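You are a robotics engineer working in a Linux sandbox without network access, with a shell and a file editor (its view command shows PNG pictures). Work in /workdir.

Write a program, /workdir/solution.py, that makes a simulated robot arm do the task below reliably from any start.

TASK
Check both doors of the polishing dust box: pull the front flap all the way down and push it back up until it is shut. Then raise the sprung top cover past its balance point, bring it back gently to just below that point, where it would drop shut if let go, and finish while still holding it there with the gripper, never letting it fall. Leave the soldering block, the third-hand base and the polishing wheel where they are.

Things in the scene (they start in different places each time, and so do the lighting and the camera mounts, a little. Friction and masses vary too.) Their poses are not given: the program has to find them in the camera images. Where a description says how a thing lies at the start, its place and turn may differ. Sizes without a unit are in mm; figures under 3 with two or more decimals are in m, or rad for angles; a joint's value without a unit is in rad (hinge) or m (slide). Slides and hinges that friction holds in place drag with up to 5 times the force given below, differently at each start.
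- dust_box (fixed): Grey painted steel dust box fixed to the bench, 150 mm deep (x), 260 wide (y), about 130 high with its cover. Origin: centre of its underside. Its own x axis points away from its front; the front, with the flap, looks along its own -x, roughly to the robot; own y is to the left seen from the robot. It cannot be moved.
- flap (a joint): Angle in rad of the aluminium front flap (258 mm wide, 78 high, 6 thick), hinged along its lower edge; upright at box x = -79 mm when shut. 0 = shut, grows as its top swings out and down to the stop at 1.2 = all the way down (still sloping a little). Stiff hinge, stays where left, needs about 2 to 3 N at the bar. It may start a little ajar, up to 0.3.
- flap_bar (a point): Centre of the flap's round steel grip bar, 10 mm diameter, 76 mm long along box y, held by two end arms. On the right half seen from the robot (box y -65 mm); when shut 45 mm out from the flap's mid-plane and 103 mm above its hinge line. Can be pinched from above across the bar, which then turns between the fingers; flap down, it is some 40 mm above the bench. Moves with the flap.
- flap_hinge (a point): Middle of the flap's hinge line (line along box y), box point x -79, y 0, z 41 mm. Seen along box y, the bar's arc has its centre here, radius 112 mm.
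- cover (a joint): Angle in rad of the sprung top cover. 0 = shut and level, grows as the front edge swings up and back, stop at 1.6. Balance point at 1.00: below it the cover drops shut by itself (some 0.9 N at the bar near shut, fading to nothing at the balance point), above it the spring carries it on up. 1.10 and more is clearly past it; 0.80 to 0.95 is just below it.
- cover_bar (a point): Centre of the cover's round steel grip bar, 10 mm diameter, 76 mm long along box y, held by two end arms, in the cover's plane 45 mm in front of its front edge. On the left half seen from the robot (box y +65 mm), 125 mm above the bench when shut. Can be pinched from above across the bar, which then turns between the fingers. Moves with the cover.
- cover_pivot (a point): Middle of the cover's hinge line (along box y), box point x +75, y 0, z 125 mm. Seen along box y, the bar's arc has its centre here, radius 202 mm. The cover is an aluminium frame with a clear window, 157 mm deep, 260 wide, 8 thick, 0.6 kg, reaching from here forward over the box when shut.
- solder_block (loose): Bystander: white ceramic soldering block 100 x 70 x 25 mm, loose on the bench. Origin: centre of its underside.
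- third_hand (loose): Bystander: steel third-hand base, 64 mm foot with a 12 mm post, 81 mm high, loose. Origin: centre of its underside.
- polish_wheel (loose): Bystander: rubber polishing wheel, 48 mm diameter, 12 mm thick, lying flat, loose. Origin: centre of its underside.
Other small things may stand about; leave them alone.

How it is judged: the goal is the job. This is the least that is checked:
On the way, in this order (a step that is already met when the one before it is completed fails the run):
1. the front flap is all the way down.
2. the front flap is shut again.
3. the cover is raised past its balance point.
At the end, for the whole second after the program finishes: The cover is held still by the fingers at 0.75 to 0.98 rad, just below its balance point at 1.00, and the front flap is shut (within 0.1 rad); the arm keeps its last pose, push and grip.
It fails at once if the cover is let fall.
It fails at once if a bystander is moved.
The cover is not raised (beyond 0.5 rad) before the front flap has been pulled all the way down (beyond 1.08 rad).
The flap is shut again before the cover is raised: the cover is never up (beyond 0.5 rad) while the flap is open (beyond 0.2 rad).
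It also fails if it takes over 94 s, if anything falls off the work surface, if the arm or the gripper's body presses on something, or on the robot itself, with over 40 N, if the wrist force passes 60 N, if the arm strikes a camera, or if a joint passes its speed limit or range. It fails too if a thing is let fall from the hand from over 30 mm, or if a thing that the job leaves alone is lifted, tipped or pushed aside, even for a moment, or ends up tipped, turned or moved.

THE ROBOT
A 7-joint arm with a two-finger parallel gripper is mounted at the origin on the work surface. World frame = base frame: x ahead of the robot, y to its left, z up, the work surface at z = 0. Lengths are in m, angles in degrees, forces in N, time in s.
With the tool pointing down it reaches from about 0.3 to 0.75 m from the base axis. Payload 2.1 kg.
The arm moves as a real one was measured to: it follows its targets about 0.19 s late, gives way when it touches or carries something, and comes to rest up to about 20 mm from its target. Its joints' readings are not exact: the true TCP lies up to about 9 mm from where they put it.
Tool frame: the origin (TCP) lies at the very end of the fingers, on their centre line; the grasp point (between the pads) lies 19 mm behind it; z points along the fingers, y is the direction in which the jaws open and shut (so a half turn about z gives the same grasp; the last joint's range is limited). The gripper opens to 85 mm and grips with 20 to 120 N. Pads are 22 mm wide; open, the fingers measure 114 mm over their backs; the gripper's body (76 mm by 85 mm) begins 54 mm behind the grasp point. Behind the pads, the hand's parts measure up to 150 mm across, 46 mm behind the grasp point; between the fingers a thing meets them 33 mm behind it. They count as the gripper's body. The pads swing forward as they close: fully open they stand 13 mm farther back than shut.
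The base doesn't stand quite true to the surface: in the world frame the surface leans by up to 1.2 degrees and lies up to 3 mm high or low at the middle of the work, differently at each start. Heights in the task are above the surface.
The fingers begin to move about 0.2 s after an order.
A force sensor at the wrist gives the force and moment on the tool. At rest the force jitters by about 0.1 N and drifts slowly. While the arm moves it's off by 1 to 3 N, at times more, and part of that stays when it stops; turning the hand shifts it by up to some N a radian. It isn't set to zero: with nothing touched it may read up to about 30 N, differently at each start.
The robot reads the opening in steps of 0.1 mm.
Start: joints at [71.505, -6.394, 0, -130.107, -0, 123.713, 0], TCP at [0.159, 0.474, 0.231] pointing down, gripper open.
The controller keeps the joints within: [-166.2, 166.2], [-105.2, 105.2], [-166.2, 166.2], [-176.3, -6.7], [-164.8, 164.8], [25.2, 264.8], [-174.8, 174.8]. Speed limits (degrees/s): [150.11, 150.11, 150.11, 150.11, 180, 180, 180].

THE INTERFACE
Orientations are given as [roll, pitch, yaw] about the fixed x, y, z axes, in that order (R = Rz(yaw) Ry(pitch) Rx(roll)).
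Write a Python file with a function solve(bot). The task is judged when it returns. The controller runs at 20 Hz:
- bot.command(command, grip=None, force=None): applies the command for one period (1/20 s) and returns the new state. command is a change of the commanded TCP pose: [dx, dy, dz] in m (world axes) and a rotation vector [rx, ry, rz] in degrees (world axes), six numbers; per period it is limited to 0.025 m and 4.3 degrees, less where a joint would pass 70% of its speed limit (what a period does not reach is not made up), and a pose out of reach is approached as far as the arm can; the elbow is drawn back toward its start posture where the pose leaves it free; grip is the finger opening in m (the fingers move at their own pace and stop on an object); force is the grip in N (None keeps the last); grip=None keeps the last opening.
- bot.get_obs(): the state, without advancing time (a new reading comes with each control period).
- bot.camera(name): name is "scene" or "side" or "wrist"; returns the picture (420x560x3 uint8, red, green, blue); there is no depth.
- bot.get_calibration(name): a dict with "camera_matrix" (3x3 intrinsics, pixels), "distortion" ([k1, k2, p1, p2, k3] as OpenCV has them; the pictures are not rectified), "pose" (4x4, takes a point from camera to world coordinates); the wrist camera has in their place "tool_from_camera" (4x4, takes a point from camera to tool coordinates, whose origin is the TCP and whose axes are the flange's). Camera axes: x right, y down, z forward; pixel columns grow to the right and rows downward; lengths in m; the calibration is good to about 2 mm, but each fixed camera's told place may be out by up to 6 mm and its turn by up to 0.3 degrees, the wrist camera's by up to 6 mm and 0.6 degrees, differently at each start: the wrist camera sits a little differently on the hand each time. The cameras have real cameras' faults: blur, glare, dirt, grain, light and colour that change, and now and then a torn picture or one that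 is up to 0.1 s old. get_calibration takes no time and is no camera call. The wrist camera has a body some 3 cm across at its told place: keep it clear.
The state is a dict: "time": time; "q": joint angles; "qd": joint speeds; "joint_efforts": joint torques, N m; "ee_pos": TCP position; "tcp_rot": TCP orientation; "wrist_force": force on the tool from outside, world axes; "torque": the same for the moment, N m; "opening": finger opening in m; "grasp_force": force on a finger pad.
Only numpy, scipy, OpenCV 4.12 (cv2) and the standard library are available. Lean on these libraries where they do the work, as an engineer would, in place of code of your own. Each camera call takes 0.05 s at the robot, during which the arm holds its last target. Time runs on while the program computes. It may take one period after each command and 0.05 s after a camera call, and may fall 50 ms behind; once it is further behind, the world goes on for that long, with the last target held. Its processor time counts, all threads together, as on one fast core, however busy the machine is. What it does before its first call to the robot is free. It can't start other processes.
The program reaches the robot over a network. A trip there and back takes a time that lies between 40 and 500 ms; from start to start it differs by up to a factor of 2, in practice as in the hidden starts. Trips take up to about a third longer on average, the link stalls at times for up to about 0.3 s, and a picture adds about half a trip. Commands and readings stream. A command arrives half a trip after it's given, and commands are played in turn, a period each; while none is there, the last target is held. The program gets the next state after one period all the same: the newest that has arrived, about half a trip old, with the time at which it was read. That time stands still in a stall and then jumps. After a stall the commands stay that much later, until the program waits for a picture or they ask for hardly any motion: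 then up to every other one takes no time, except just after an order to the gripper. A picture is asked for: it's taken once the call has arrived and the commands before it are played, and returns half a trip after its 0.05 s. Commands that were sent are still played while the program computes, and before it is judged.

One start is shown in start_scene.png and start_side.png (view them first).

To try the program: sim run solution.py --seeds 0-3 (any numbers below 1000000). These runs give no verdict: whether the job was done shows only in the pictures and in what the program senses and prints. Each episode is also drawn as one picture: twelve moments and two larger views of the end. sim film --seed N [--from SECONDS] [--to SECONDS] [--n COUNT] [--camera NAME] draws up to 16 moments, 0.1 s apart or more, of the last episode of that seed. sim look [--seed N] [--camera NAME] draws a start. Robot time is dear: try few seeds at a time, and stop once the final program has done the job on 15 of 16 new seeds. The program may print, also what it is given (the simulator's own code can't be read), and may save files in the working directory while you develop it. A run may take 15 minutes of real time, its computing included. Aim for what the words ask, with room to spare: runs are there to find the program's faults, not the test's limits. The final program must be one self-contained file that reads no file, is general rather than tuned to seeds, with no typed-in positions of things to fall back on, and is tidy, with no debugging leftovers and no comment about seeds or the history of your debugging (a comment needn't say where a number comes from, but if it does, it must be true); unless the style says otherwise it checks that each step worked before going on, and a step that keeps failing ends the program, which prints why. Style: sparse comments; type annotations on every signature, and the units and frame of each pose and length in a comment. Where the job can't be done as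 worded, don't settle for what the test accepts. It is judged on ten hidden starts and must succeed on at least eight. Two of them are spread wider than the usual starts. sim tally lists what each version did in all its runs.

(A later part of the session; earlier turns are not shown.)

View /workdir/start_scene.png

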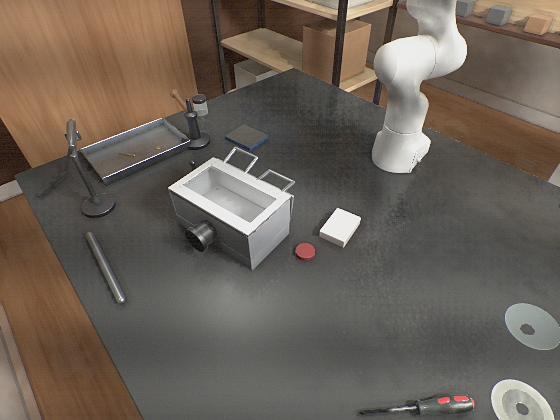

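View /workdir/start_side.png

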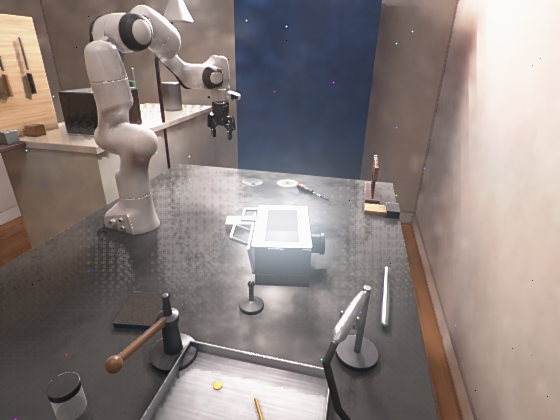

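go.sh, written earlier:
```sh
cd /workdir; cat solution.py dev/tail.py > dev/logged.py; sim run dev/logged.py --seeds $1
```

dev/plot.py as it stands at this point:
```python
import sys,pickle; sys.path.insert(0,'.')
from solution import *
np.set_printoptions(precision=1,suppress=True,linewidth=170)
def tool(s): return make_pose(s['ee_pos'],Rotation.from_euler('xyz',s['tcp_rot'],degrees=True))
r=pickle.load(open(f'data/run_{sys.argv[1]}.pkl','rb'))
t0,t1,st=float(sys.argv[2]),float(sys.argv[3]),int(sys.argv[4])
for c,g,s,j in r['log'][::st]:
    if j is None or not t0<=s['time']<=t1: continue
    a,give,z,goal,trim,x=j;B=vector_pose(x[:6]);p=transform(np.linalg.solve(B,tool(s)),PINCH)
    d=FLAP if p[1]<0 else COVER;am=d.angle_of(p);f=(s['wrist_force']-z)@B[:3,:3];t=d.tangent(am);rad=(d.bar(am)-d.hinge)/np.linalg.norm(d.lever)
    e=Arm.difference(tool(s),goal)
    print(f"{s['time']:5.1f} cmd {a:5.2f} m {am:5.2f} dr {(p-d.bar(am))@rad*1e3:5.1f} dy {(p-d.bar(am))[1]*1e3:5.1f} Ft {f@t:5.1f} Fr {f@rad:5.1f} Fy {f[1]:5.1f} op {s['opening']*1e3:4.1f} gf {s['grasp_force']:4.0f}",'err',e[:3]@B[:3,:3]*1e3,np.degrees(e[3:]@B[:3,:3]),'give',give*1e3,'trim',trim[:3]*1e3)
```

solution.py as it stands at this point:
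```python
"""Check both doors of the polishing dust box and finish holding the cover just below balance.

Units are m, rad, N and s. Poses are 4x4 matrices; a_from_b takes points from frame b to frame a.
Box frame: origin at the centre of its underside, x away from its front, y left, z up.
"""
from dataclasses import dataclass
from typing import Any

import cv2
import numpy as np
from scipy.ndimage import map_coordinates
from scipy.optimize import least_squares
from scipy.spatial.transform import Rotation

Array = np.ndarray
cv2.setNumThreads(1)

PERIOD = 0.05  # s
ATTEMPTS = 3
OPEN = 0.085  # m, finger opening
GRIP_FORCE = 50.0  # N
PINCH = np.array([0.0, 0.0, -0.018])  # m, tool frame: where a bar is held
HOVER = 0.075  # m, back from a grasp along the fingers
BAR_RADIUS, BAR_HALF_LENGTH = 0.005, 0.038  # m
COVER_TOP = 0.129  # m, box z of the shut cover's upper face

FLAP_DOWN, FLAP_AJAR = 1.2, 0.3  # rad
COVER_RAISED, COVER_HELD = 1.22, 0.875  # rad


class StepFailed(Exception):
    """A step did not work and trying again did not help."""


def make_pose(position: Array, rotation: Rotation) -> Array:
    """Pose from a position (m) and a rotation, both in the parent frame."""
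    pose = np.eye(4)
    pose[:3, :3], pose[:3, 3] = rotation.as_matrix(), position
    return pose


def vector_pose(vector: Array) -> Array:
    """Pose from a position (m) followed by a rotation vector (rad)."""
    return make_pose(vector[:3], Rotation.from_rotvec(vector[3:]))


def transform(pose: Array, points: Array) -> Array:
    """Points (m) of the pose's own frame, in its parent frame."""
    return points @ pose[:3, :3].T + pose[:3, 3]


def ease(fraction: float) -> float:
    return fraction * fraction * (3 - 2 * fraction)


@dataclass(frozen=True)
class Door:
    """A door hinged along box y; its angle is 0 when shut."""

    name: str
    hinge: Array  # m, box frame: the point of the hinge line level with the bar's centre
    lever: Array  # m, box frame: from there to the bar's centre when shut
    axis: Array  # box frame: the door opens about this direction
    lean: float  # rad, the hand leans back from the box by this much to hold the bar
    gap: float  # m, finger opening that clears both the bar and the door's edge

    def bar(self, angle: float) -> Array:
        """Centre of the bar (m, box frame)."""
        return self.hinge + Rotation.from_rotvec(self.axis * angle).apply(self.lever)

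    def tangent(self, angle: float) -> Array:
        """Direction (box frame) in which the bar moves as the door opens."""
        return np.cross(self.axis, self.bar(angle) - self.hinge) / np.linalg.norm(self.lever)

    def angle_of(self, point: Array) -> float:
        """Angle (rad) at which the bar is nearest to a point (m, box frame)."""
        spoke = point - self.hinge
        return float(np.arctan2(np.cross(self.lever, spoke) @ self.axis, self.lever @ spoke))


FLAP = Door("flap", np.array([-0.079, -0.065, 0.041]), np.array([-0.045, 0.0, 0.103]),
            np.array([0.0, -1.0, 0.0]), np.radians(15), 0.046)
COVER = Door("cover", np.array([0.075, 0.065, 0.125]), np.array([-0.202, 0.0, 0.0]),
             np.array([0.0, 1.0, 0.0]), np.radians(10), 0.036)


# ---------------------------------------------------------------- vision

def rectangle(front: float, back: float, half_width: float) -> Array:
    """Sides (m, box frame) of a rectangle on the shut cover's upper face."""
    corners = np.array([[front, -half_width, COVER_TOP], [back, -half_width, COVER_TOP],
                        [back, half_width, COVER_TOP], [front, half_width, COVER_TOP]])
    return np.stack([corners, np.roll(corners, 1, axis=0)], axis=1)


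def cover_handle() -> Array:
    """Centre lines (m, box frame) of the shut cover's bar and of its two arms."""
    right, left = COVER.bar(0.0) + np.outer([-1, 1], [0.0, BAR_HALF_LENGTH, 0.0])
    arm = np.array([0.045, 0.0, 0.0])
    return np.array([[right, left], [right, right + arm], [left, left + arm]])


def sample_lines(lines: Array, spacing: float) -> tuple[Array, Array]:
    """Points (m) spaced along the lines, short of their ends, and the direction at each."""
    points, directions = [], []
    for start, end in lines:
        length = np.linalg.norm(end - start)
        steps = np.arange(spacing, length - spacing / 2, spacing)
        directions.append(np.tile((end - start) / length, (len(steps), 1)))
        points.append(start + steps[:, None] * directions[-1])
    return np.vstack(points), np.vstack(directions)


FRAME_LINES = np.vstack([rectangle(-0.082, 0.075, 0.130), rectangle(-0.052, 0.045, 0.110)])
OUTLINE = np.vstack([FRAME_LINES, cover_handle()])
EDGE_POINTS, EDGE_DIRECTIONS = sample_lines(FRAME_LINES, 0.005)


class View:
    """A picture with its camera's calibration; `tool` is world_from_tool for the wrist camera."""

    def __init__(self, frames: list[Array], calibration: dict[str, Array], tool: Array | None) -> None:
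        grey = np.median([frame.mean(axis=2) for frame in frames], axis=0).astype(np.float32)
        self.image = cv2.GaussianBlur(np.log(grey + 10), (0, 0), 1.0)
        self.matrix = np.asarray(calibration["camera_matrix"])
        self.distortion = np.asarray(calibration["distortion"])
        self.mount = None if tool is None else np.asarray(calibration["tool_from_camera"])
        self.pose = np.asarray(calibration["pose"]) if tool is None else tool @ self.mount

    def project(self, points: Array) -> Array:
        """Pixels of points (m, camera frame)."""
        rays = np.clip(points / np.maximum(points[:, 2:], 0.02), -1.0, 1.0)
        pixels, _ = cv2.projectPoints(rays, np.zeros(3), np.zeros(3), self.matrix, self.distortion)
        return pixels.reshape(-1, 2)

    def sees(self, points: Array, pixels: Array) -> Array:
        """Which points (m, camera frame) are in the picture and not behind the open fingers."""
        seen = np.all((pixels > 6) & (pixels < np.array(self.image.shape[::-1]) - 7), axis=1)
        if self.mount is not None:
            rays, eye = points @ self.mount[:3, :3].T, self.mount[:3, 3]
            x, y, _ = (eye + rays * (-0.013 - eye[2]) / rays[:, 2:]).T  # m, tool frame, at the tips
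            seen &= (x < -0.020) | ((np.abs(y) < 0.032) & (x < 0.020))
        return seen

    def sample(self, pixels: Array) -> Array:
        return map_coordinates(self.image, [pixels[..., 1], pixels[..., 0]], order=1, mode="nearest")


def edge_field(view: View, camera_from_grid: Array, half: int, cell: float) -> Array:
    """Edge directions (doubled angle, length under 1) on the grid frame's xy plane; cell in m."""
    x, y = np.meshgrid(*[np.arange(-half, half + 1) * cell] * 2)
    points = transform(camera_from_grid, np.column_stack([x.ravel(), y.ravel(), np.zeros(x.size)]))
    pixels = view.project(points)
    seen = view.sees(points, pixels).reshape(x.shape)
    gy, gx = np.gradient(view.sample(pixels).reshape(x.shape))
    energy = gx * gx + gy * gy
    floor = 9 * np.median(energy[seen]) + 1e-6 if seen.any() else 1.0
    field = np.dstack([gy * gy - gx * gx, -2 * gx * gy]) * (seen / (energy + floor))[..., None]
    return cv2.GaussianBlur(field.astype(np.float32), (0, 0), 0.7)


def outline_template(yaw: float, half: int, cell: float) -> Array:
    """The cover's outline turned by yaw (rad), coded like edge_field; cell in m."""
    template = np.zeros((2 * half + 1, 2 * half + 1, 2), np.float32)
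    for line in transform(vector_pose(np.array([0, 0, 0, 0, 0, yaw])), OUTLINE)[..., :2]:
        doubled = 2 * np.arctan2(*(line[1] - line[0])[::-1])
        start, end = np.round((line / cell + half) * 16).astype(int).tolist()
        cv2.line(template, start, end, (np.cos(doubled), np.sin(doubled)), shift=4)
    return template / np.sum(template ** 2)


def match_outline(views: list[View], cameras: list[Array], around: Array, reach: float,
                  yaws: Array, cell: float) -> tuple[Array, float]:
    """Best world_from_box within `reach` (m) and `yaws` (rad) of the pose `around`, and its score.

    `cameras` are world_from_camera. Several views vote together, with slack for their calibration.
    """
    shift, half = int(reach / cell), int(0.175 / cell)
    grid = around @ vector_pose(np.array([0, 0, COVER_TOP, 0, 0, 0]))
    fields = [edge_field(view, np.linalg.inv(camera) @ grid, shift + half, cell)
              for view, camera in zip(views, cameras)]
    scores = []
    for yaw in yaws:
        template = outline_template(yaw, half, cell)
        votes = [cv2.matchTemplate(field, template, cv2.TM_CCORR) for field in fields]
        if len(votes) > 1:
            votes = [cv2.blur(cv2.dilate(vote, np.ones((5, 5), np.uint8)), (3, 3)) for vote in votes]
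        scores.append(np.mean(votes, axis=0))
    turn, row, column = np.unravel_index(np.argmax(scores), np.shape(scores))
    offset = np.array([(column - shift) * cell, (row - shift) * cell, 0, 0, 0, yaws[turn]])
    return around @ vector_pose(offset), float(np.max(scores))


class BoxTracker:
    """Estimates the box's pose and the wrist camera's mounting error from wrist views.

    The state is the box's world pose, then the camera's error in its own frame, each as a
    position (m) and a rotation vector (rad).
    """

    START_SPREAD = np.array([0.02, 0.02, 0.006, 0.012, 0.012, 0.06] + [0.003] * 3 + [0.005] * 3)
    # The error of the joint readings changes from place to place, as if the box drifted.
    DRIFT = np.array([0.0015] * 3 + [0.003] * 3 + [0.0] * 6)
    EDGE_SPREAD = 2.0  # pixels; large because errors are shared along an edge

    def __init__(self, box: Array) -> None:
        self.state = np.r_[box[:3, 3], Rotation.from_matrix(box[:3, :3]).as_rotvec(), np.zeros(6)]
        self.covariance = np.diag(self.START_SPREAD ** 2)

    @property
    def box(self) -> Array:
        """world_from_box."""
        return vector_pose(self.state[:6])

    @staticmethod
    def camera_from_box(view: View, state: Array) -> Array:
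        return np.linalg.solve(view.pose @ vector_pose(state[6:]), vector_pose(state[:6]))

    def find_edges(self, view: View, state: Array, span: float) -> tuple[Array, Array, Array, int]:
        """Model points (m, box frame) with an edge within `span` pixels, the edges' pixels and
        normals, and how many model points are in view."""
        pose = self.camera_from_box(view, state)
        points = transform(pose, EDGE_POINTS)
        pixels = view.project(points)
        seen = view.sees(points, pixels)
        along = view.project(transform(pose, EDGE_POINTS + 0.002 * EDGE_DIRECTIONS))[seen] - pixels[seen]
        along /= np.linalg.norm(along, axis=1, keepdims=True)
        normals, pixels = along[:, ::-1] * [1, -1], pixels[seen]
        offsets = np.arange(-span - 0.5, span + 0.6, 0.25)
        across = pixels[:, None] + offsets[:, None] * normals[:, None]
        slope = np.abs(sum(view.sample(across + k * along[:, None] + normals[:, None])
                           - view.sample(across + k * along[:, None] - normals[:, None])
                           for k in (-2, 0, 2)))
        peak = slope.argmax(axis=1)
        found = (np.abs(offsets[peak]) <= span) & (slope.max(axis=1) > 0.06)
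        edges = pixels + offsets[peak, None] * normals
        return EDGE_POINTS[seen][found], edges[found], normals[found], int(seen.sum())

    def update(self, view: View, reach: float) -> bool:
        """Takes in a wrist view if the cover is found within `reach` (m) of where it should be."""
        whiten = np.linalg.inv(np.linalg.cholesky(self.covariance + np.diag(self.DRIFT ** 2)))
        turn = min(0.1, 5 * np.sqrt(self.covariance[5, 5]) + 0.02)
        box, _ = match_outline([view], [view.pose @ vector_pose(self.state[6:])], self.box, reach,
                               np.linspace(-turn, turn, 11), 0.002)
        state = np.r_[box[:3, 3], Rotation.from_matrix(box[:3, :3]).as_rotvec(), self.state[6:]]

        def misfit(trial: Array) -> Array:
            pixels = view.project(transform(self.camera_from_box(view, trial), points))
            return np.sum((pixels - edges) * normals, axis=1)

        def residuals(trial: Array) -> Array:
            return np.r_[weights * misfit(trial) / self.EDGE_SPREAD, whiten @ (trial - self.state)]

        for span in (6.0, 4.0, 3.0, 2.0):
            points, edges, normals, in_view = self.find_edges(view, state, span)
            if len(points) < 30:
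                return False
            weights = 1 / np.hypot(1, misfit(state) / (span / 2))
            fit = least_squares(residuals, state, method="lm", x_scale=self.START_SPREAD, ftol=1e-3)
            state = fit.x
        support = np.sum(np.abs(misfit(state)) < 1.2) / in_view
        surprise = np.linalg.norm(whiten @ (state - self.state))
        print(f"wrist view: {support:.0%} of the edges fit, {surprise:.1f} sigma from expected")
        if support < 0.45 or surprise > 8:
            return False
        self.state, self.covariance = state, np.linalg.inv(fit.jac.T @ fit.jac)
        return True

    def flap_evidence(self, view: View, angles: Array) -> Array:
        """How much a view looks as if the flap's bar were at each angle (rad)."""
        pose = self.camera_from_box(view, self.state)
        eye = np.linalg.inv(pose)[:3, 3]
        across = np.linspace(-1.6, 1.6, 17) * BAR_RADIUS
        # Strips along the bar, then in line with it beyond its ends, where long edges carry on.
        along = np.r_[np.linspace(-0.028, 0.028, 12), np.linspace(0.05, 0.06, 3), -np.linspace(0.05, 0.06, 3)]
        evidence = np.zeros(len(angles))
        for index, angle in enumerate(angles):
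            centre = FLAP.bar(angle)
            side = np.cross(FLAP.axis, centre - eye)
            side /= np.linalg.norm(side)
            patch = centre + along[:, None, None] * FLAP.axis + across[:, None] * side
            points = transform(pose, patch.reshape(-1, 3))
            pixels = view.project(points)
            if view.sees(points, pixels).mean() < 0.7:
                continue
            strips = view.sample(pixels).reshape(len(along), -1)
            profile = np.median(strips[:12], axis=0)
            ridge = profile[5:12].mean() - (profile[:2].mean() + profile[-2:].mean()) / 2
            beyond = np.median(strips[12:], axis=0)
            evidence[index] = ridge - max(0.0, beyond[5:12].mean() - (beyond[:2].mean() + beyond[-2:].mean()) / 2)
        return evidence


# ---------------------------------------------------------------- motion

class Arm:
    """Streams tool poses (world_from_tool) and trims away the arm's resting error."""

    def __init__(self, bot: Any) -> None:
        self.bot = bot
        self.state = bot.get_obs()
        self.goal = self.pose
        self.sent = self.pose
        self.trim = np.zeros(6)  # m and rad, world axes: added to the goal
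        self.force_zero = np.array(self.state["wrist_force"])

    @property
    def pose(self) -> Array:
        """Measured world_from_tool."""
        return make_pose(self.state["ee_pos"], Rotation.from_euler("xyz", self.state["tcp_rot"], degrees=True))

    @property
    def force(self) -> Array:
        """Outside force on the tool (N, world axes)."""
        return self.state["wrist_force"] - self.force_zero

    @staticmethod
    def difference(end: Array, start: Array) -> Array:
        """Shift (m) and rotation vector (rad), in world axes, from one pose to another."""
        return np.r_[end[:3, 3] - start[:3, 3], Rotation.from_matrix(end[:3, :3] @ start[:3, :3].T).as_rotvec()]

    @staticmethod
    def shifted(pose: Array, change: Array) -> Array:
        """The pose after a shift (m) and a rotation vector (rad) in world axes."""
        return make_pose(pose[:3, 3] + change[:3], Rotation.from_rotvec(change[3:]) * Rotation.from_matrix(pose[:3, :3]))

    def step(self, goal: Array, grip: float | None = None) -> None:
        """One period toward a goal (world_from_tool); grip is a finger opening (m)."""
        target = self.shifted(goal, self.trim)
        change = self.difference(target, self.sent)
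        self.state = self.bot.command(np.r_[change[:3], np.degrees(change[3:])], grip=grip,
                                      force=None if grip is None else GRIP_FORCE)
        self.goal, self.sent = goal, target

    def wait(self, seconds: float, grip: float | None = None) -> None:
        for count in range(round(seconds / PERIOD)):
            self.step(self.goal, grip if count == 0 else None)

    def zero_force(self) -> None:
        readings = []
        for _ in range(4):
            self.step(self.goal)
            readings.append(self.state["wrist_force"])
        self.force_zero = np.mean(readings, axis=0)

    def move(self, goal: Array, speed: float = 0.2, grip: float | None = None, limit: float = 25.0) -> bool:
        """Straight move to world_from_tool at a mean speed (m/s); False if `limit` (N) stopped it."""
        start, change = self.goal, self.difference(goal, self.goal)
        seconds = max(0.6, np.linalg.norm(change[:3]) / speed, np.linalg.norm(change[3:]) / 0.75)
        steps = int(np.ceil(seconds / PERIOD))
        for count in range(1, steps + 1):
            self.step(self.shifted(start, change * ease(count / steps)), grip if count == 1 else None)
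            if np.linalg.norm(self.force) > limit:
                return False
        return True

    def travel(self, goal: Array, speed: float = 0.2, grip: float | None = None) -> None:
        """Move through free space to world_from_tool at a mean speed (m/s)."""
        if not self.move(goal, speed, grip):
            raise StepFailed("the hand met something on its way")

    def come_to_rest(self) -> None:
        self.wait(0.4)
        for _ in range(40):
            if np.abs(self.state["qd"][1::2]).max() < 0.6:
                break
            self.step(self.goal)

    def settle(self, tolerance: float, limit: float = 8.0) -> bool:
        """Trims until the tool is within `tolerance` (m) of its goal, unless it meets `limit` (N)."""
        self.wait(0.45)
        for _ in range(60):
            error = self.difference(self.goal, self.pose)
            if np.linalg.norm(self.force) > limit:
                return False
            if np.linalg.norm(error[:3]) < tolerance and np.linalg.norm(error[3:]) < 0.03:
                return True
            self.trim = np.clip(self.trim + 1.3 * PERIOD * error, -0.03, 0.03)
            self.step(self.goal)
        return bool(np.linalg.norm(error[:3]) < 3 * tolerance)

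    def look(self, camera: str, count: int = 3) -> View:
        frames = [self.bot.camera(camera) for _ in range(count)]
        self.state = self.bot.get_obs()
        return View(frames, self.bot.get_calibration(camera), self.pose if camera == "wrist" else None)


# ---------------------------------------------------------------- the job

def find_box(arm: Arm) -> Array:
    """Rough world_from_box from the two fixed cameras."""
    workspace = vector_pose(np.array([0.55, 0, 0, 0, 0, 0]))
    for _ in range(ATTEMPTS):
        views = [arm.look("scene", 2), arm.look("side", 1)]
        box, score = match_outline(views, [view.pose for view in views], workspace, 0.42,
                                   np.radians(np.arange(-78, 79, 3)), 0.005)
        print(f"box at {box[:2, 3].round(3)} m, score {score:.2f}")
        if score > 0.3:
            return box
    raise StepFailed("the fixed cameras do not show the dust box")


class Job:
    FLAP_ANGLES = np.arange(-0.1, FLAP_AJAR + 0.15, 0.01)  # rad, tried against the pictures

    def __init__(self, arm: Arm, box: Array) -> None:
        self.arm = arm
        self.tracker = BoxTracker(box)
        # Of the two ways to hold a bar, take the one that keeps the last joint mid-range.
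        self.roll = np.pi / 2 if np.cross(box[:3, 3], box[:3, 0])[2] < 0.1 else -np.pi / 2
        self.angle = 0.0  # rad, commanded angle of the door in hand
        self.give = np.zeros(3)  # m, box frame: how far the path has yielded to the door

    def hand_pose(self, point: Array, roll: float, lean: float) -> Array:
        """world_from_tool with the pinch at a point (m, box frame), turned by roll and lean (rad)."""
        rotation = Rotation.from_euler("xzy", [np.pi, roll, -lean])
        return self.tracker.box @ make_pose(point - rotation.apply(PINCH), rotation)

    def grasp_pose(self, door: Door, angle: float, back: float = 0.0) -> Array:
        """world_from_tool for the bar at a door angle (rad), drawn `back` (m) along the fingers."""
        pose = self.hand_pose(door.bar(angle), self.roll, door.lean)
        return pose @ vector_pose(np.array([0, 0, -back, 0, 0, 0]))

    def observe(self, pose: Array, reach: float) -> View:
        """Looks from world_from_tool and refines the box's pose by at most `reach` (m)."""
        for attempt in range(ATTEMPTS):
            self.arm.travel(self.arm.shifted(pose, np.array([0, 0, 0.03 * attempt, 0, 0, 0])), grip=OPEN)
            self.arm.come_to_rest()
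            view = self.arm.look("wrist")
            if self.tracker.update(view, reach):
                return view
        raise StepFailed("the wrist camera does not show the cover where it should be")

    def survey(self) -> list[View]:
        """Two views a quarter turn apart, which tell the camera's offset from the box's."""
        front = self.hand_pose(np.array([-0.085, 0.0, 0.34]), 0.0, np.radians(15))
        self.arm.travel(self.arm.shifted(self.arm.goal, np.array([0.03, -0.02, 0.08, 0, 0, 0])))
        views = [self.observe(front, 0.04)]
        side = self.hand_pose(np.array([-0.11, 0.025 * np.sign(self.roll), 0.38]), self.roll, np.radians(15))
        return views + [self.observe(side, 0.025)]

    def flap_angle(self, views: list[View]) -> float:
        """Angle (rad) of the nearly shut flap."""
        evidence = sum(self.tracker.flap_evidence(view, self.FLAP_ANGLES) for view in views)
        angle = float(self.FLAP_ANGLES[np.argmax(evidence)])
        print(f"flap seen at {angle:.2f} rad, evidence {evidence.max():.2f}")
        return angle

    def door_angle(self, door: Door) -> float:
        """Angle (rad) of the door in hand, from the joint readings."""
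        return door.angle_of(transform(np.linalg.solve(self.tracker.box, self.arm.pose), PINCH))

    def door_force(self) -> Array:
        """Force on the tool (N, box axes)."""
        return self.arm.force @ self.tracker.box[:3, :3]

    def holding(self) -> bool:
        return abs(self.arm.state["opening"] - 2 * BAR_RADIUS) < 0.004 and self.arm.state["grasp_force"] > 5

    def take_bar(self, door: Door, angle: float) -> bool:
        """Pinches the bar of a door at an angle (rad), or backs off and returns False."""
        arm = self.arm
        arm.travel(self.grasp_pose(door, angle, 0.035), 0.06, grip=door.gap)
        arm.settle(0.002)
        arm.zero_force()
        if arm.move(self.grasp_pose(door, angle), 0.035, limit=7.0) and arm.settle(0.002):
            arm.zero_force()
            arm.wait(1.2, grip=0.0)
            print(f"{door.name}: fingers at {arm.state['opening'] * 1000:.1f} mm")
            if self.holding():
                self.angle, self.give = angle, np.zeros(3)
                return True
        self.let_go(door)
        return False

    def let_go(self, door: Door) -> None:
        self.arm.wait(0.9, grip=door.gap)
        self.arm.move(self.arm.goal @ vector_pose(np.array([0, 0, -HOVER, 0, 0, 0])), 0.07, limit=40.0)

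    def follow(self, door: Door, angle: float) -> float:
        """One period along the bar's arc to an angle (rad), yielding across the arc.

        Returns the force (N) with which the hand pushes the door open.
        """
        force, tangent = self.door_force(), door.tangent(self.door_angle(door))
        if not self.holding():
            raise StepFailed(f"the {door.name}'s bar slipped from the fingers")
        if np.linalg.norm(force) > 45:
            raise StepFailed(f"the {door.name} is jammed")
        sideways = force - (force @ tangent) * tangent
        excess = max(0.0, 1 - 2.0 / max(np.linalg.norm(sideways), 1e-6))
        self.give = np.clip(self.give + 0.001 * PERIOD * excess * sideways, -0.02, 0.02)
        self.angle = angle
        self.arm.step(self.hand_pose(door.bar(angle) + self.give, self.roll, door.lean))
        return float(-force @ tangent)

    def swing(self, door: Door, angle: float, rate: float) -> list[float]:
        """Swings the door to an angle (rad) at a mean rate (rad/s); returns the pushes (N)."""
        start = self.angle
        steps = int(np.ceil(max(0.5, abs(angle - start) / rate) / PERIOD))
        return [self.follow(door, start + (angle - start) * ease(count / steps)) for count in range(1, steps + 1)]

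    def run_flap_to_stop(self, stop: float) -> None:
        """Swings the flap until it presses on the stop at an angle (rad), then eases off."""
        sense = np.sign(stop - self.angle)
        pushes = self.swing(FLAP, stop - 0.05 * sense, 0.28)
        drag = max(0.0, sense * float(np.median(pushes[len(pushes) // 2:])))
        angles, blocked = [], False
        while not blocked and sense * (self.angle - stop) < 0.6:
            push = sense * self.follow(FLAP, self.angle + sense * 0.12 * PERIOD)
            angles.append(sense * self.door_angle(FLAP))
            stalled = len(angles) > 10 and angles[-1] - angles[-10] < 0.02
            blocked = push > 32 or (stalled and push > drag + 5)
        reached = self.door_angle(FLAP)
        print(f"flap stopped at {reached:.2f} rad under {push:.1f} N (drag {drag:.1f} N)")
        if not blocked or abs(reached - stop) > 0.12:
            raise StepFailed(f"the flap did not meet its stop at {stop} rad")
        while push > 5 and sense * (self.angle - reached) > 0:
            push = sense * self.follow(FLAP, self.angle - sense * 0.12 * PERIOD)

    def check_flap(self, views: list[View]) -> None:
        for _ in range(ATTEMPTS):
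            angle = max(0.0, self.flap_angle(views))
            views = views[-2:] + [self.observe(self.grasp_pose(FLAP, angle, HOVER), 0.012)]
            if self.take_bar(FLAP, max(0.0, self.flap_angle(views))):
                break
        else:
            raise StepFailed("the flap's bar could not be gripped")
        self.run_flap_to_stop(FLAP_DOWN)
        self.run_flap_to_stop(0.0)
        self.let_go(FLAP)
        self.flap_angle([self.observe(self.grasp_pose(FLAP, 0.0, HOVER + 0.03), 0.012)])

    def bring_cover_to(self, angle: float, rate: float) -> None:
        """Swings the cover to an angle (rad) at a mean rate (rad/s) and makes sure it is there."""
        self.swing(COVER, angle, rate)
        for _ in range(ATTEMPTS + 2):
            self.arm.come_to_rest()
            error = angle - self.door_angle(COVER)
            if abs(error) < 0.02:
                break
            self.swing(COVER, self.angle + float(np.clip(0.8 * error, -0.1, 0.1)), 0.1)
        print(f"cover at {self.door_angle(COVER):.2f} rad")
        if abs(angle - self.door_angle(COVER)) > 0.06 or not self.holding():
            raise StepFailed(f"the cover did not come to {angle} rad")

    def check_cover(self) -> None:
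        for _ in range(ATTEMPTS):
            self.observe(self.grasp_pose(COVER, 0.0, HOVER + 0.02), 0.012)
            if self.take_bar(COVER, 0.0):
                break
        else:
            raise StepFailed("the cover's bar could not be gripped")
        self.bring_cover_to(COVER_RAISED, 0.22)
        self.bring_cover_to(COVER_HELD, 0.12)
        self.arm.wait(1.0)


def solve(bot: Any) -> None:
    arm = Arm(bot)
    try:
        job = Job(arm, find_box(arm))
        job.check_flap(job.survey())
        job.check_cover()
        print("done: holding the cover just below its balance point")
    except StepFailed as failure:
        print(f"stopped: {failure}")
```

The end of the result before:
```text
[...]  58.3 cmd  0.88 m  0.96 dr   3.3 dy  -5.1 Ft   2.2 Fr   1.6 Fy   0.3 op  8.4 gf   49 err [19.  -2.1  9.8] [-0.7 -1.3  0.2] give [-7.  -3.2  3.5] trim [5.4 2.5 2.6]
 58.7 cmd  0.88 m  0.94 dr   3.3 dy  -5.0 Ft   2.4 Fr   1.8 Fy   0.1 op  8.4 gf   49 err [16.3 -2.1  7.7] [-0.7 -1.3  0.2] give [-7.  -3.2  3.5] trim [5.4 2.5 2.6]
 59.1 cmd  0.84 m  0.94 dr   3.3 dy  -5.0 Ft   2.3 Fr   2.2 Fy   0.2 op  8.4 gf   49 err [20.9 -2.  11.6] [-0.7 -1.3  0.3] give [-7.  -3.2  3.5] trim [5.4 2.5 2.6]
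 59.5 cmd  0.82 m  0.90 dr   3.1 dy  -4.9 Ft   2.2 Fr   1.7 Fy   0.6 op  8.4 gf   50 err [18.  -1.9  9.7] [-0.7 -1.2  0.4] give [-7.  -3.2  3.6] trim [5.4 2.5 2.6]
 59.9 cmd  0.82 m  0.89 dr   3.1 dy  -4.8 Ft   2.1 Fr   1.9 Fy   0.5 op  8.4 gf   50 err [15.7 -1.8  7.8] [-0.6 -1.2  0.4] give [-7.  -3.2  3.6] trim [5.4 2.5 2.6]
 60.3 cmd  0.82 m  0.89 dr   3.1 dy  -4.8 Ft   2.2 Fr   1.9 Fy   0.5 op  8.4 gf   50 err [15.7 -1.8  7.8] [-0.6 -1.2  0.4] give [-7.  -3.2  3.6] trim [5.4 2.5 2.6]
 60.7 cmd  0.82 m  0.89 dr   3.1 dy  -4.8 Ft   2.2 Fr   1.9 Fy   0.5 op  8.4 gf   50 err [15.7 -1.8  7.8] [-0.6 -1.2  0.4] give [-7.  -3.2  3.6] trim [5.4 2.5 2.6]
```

```bash
cd /workdir; python3 - <<'EOF'
s=open('solution.py').read()
def rep(a,b):
    global s
    assert s.count(a)==1,a
    s=s.replace(a,b)
def between(a,b,new):
    global s
    i=s.index(a);j=s.index(b,i);s=s[:i]+new+s[j:]
rep("-0.018])","-0.019])")
rep("GRIP_FORCE = 50.0","GRIP_FORCE = 45.0")
rep('''    def tangent(self, angle: float) -> Array:
        """Direction (box frame) in which the bar moves as the door opens."""
        return np.cross(self.axis, self.bar(angle) - self.hinge) / np.linalg.norm(self.lever)
''','''    @property
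    def radius(self) -> float:
        return float(np.linalg.norm(self.lever))

    def directions(self, angle: float) -> Array:
        """Rows (box frame): the way the bar moves on opening, away from the hinge, along the hinge."""
        outward = (self.bar(angle) - self.hinge) / self.radius
        return np.array([np.cross(self.axis, outward), outward, self.axis])
''')
rep("np.clip(self.trim + 1.3 * PERIOD * error, -0.03, 0.03)","np.clip(self.trim + 1.3 * PERIOD * error, -self.TRIM_LIMIT, self.TRIM_LIMIT)")
rep('''resting error."""

''','''resting error."""

    TRIM_LIMIT = np.array([0.04] * 3 + [0.15] * 3)  # m and rad

''')
rep("self.give = np.zeros(3)  # m, box frame: how far the path has yielded to the door","self.give = np.zeros(2)  # m, how far the path has yielded away from and along its hinge")
rep("angle, np.zeros(3)","angle, np.zeros(2)")
between("    def door_force(","    def holding(","")
between("    def follow(","    def bring_cover_to(",'''    def follow(self, door: Door, angle: float) -> float:
        """One period of drawing the door toward an angle (rad); returns the opening push (N).

        The arm is soft, so its target runs well ahead of the bar. That lead is laid along the
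        tangent, where it turns the door, and the path yields to forces across it.
        """
        if not self.holding():
            raise StepFailed(f"the {door.name}'s bar slipped from the fingers")
        if np.linalg.norm(self.arm.force) > 42:
            raise StepFailed(f"the {door.name} is jammed")
        actual = self.door_angle(door)
        directions = door.directions(actual)
        force = directions @ (self.arm.force @ self.tracker.box[:3, :3])
        excess = force[1:] - np.clip(force[1:], -1.5, 1.5)
        self.give = np.clip(self.give + 0.0012 * PERIOD * excess, -0.03, 0.03)
        self.angle = angle
        point = door.bar(actual) + np.r_[(angle - actual) * door.radius, self.give] @ directions
        self.arm.step(self.hand_pose(point, self.roll, door.lean))
        return float(-force[0])

    def swing(self, door: Door, angle: float, rate: float) -> None:
        """Moves the commanded door angle to `angle` (rad) at a mean rate (rad/s)."""
        start = self.angle
        steps = int(np.ceil(max(0.5, abs(angle - start) / rate) / PERIOD))
        for count in range(1, steps + 1):
            self.follow(door, start + (angle - start) * ease(count / steps))

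    def run_flap_to_stop(self, stop: float, sense: int) -> None:
        """Opens (sense 1) or shuts (-1) the flap until it presses on its stop (rad), then eases off."""
        remaining, drags, rate = [], [], 0.0
        while True:
            remaining.append(sense * (stop - self.door_angle(FLAP)))
            rate = min(rate + 0.03, float(np.clip(1.2 * remaining[-1], 0.12, 0.33)))  # rad/s
            push = sense * self.follow(FLAP, self.angle + sense * rate * PERIOD)
            moving = remaining[max(0, len(remaining) - 9)] - remaining[-1] > 0.02
            if moving:
                drags.append(push)
            drag = float(np.median(drags[-40:])) if drags else 10.0
            if push > 35 or (not moving and push > drag + 5 and remaining[-1] < 0.12):
                break
            if sense * (self.angle - stop) > 1.2:
                raise StepFailed("the arm cannot bring the flap to its stop")
        reached = self.door_angle(FLAP)
        print(f"flap stopped at {reached:.2f} rad under {push:.1f} N (drag {drag:.1f} N)")
        if abs(reached - stop) > 0.12:
            raise StepFailed(f"the flap stuck away from its stop at {stop} rad")
        self.arm.move(self.grasp_pose(FLAP, reached + 0.04 * sense), 0.04, limit=np.inf)
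        self.angle, self.give = reached + 0.04 * sense, np.zeros(2)
        self.arm.wait(0.3)

    def grip_flap(self, views: list[View]) -> None:
        for _ in range(ATTEMPTS):
            angle = max(0.0, self.flap_angle(views))
            views = views + [self.observe(self.grasp_pose(FLAP, angle, HOVER), 0.012)]
            if self.take_bar(FLAP, max(0.0, self.flap_angle(views))):
                return
            views = [self.look_at_flap()]
        raise StepFailed("the flap's bar could not be gripped")

    def look_at_flap(self) -> View:
        return self.observe(self.grasp_pose(FLAP, 0.0, HOVER + 0.03), 0.012)

    def check_flap(self, views: list[View]) -> None:
        self.grip_flap(views)
        self.run_flap_to_stop(FLAP_DOWN, 1)
        for attempt in range(ATTEMPTS):
            if attempt:
                self.grip_flap(views)
            self.run_flap_to_stop(0.0, -1)
            self.let_go(FLAP)
            views = [self.look_at_flap()]
            if self.flap_angle(views) < 0.06:
                return
        raise StepFailed("the flap does not stay shut")

''')
open('solution.py','w').write(s)
p=open('dev/plot.py').read().replace("t=d.tangent(am)","t=d.directions(am)[0]")
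open('dev/plot.py','w').write(p)
EOF
time sh dev/go.sh 0,3,7 || true
```

```text
seed 0: ran (57.31 s, 0.94 s of it while the program computed)
  peaks (forces smoothed over 0.04 s; joint_speed as a share of its limit): {'wrist_N': 31.61, 'joint_speed': 0.34}
  printed:
      1.3 box at [ 0.6  -0.19] m, score 0.52
      6.8 wrist view: 78% of the edges fit, 1.8 sigma from expected
     10.3 wrist view: 67% of the edges fit, 1.3 sigma from expected
     10.3 flap seen at 0.23 rad, evidence 1.19
     13.1 wrist view: 79% of the edges fit, 4.7 sigma from expected
     13.1 flap seen at 0.19 rad, evidence 1.20
     19.2 flap: fingers at 8.6 mm
     23.9 flap stopped at 1.19 rad under 20.9 N (drag 8.6 N)
     30.8 flap stopped at -0.03 rad under 14.8 N (drag 9.0 N)
     36.4 wrist view: 69% of the edges fit, 1.4 sigma from expected
     36.4 flap seen at -0.00 rad, evidence 0.47
     38.9 wrist view: 64% of the edges fit, 2.6 sigma from expected
     43.5 cover: fingers at 8.6 mm
     49.5 cover at 1.21 rad
     54.0 cover at 0.88 rad
     55.0 done: holding the cover just below its balance point
    key 87877
seed 3: ran (63.53 s, 0.92 s of it while the program computed)
  peaks (forces smoothed over 0.04 s; joint_speed as a share of its limit): {'wrist_N': 22.51, 'joint_speed': 0.31}
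  printed:
      1.4 box at [ 0.565 -0.18 ] m, score 0.48
      8.8 wrist view: 86% of the edges fit, 1.9 sigma from expected
     12.4 wrist view: 96% of the edges fit, 1.2 sigma from expected
     12.4 flap seen at 0.02 rad, evidence 1.56
     14.9 wrist view: 99% of the edges fit, 1.0 sigma from expected
     14.9 flap seen at 0.02 rad, evidence 2.29
     21.5 flap: fingers at 8.5 mm
     26.5 flap stopped at 1.18 rad under 16.6 N (drag 6.2 N)
     33.2 flap stopped at -0.02 rad under 11.8 N (drag 6.7 N)
     38.7 wrist view: 99% of the edges fit, 1.7 sigma from expected
     38.7 flap seen at -0.02 rad, evidence 0.91
     41.1 wrist view: 99% of the edges fit, 2.3 sigma from expected
     49.5 cover: fingers at 8.5 mm
     55.5 cover at 1.21 rad
     60.0 cover at 0.89 rad
     61.0 done: holding the cover just below its balance point
    key 88258
seed 7: ran (57.05 s, 0.85 s of it while the program computed)
  peaks (forces smoothed over 0.04 s; joint_speed as a share of its limit): {'wrist_N': 24.03, 'joint_speed': 0.34}
  printed:
      1.0 box at [ 0.655 -0.03 ] m, score 0.53
      5.8 wrist view: 92% of the edges fit, 2.3 sigma from expected
      9.0 wrist view: 100% of the edges fit, 0.7 sigma from expected
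      9.0 flap seen at 0.08 rad, evidence 1.14
     11.4 wrist view: 89% of the edges fit, 4.1 sigma from expected
     11.4 flap seen at 0.05 rad, evidence 1.37
     17.6 flap: fingers at 8.6 mm
     22.7 flap stopped at 1.19 rad under 19.2 N (drag 10.5 N)
     29.8 flap stopped at -0.01 rad under 16.6 N (drag 11.3 N)
     34.9 wrist view: 83% of the edges fit, 1.5 sigma from expected
     34.9 flap seen at 0.01 rad, evidence 0.57
     37.0 wrist view: 76% of the edges fit, 2.5 sigma from expected
     42.3 cover: fingers at 8.7 mm
     49.4 cover at 1.22 rad
     53.8 cover at 0.88 rad
     54.8 done: holding the cover just below its balance point
    key 86421
seed 0 drawn, picture: /workdir/pics/film_19_0.png
seed 3 drawn, picture: /workdir/pics/film_19_3.png
seed 7 drawn, picture: /workdir/pics/film_19_7.png
3 run

real	1m42.445s
user	0m0.041s
sys	0m0.019s
```

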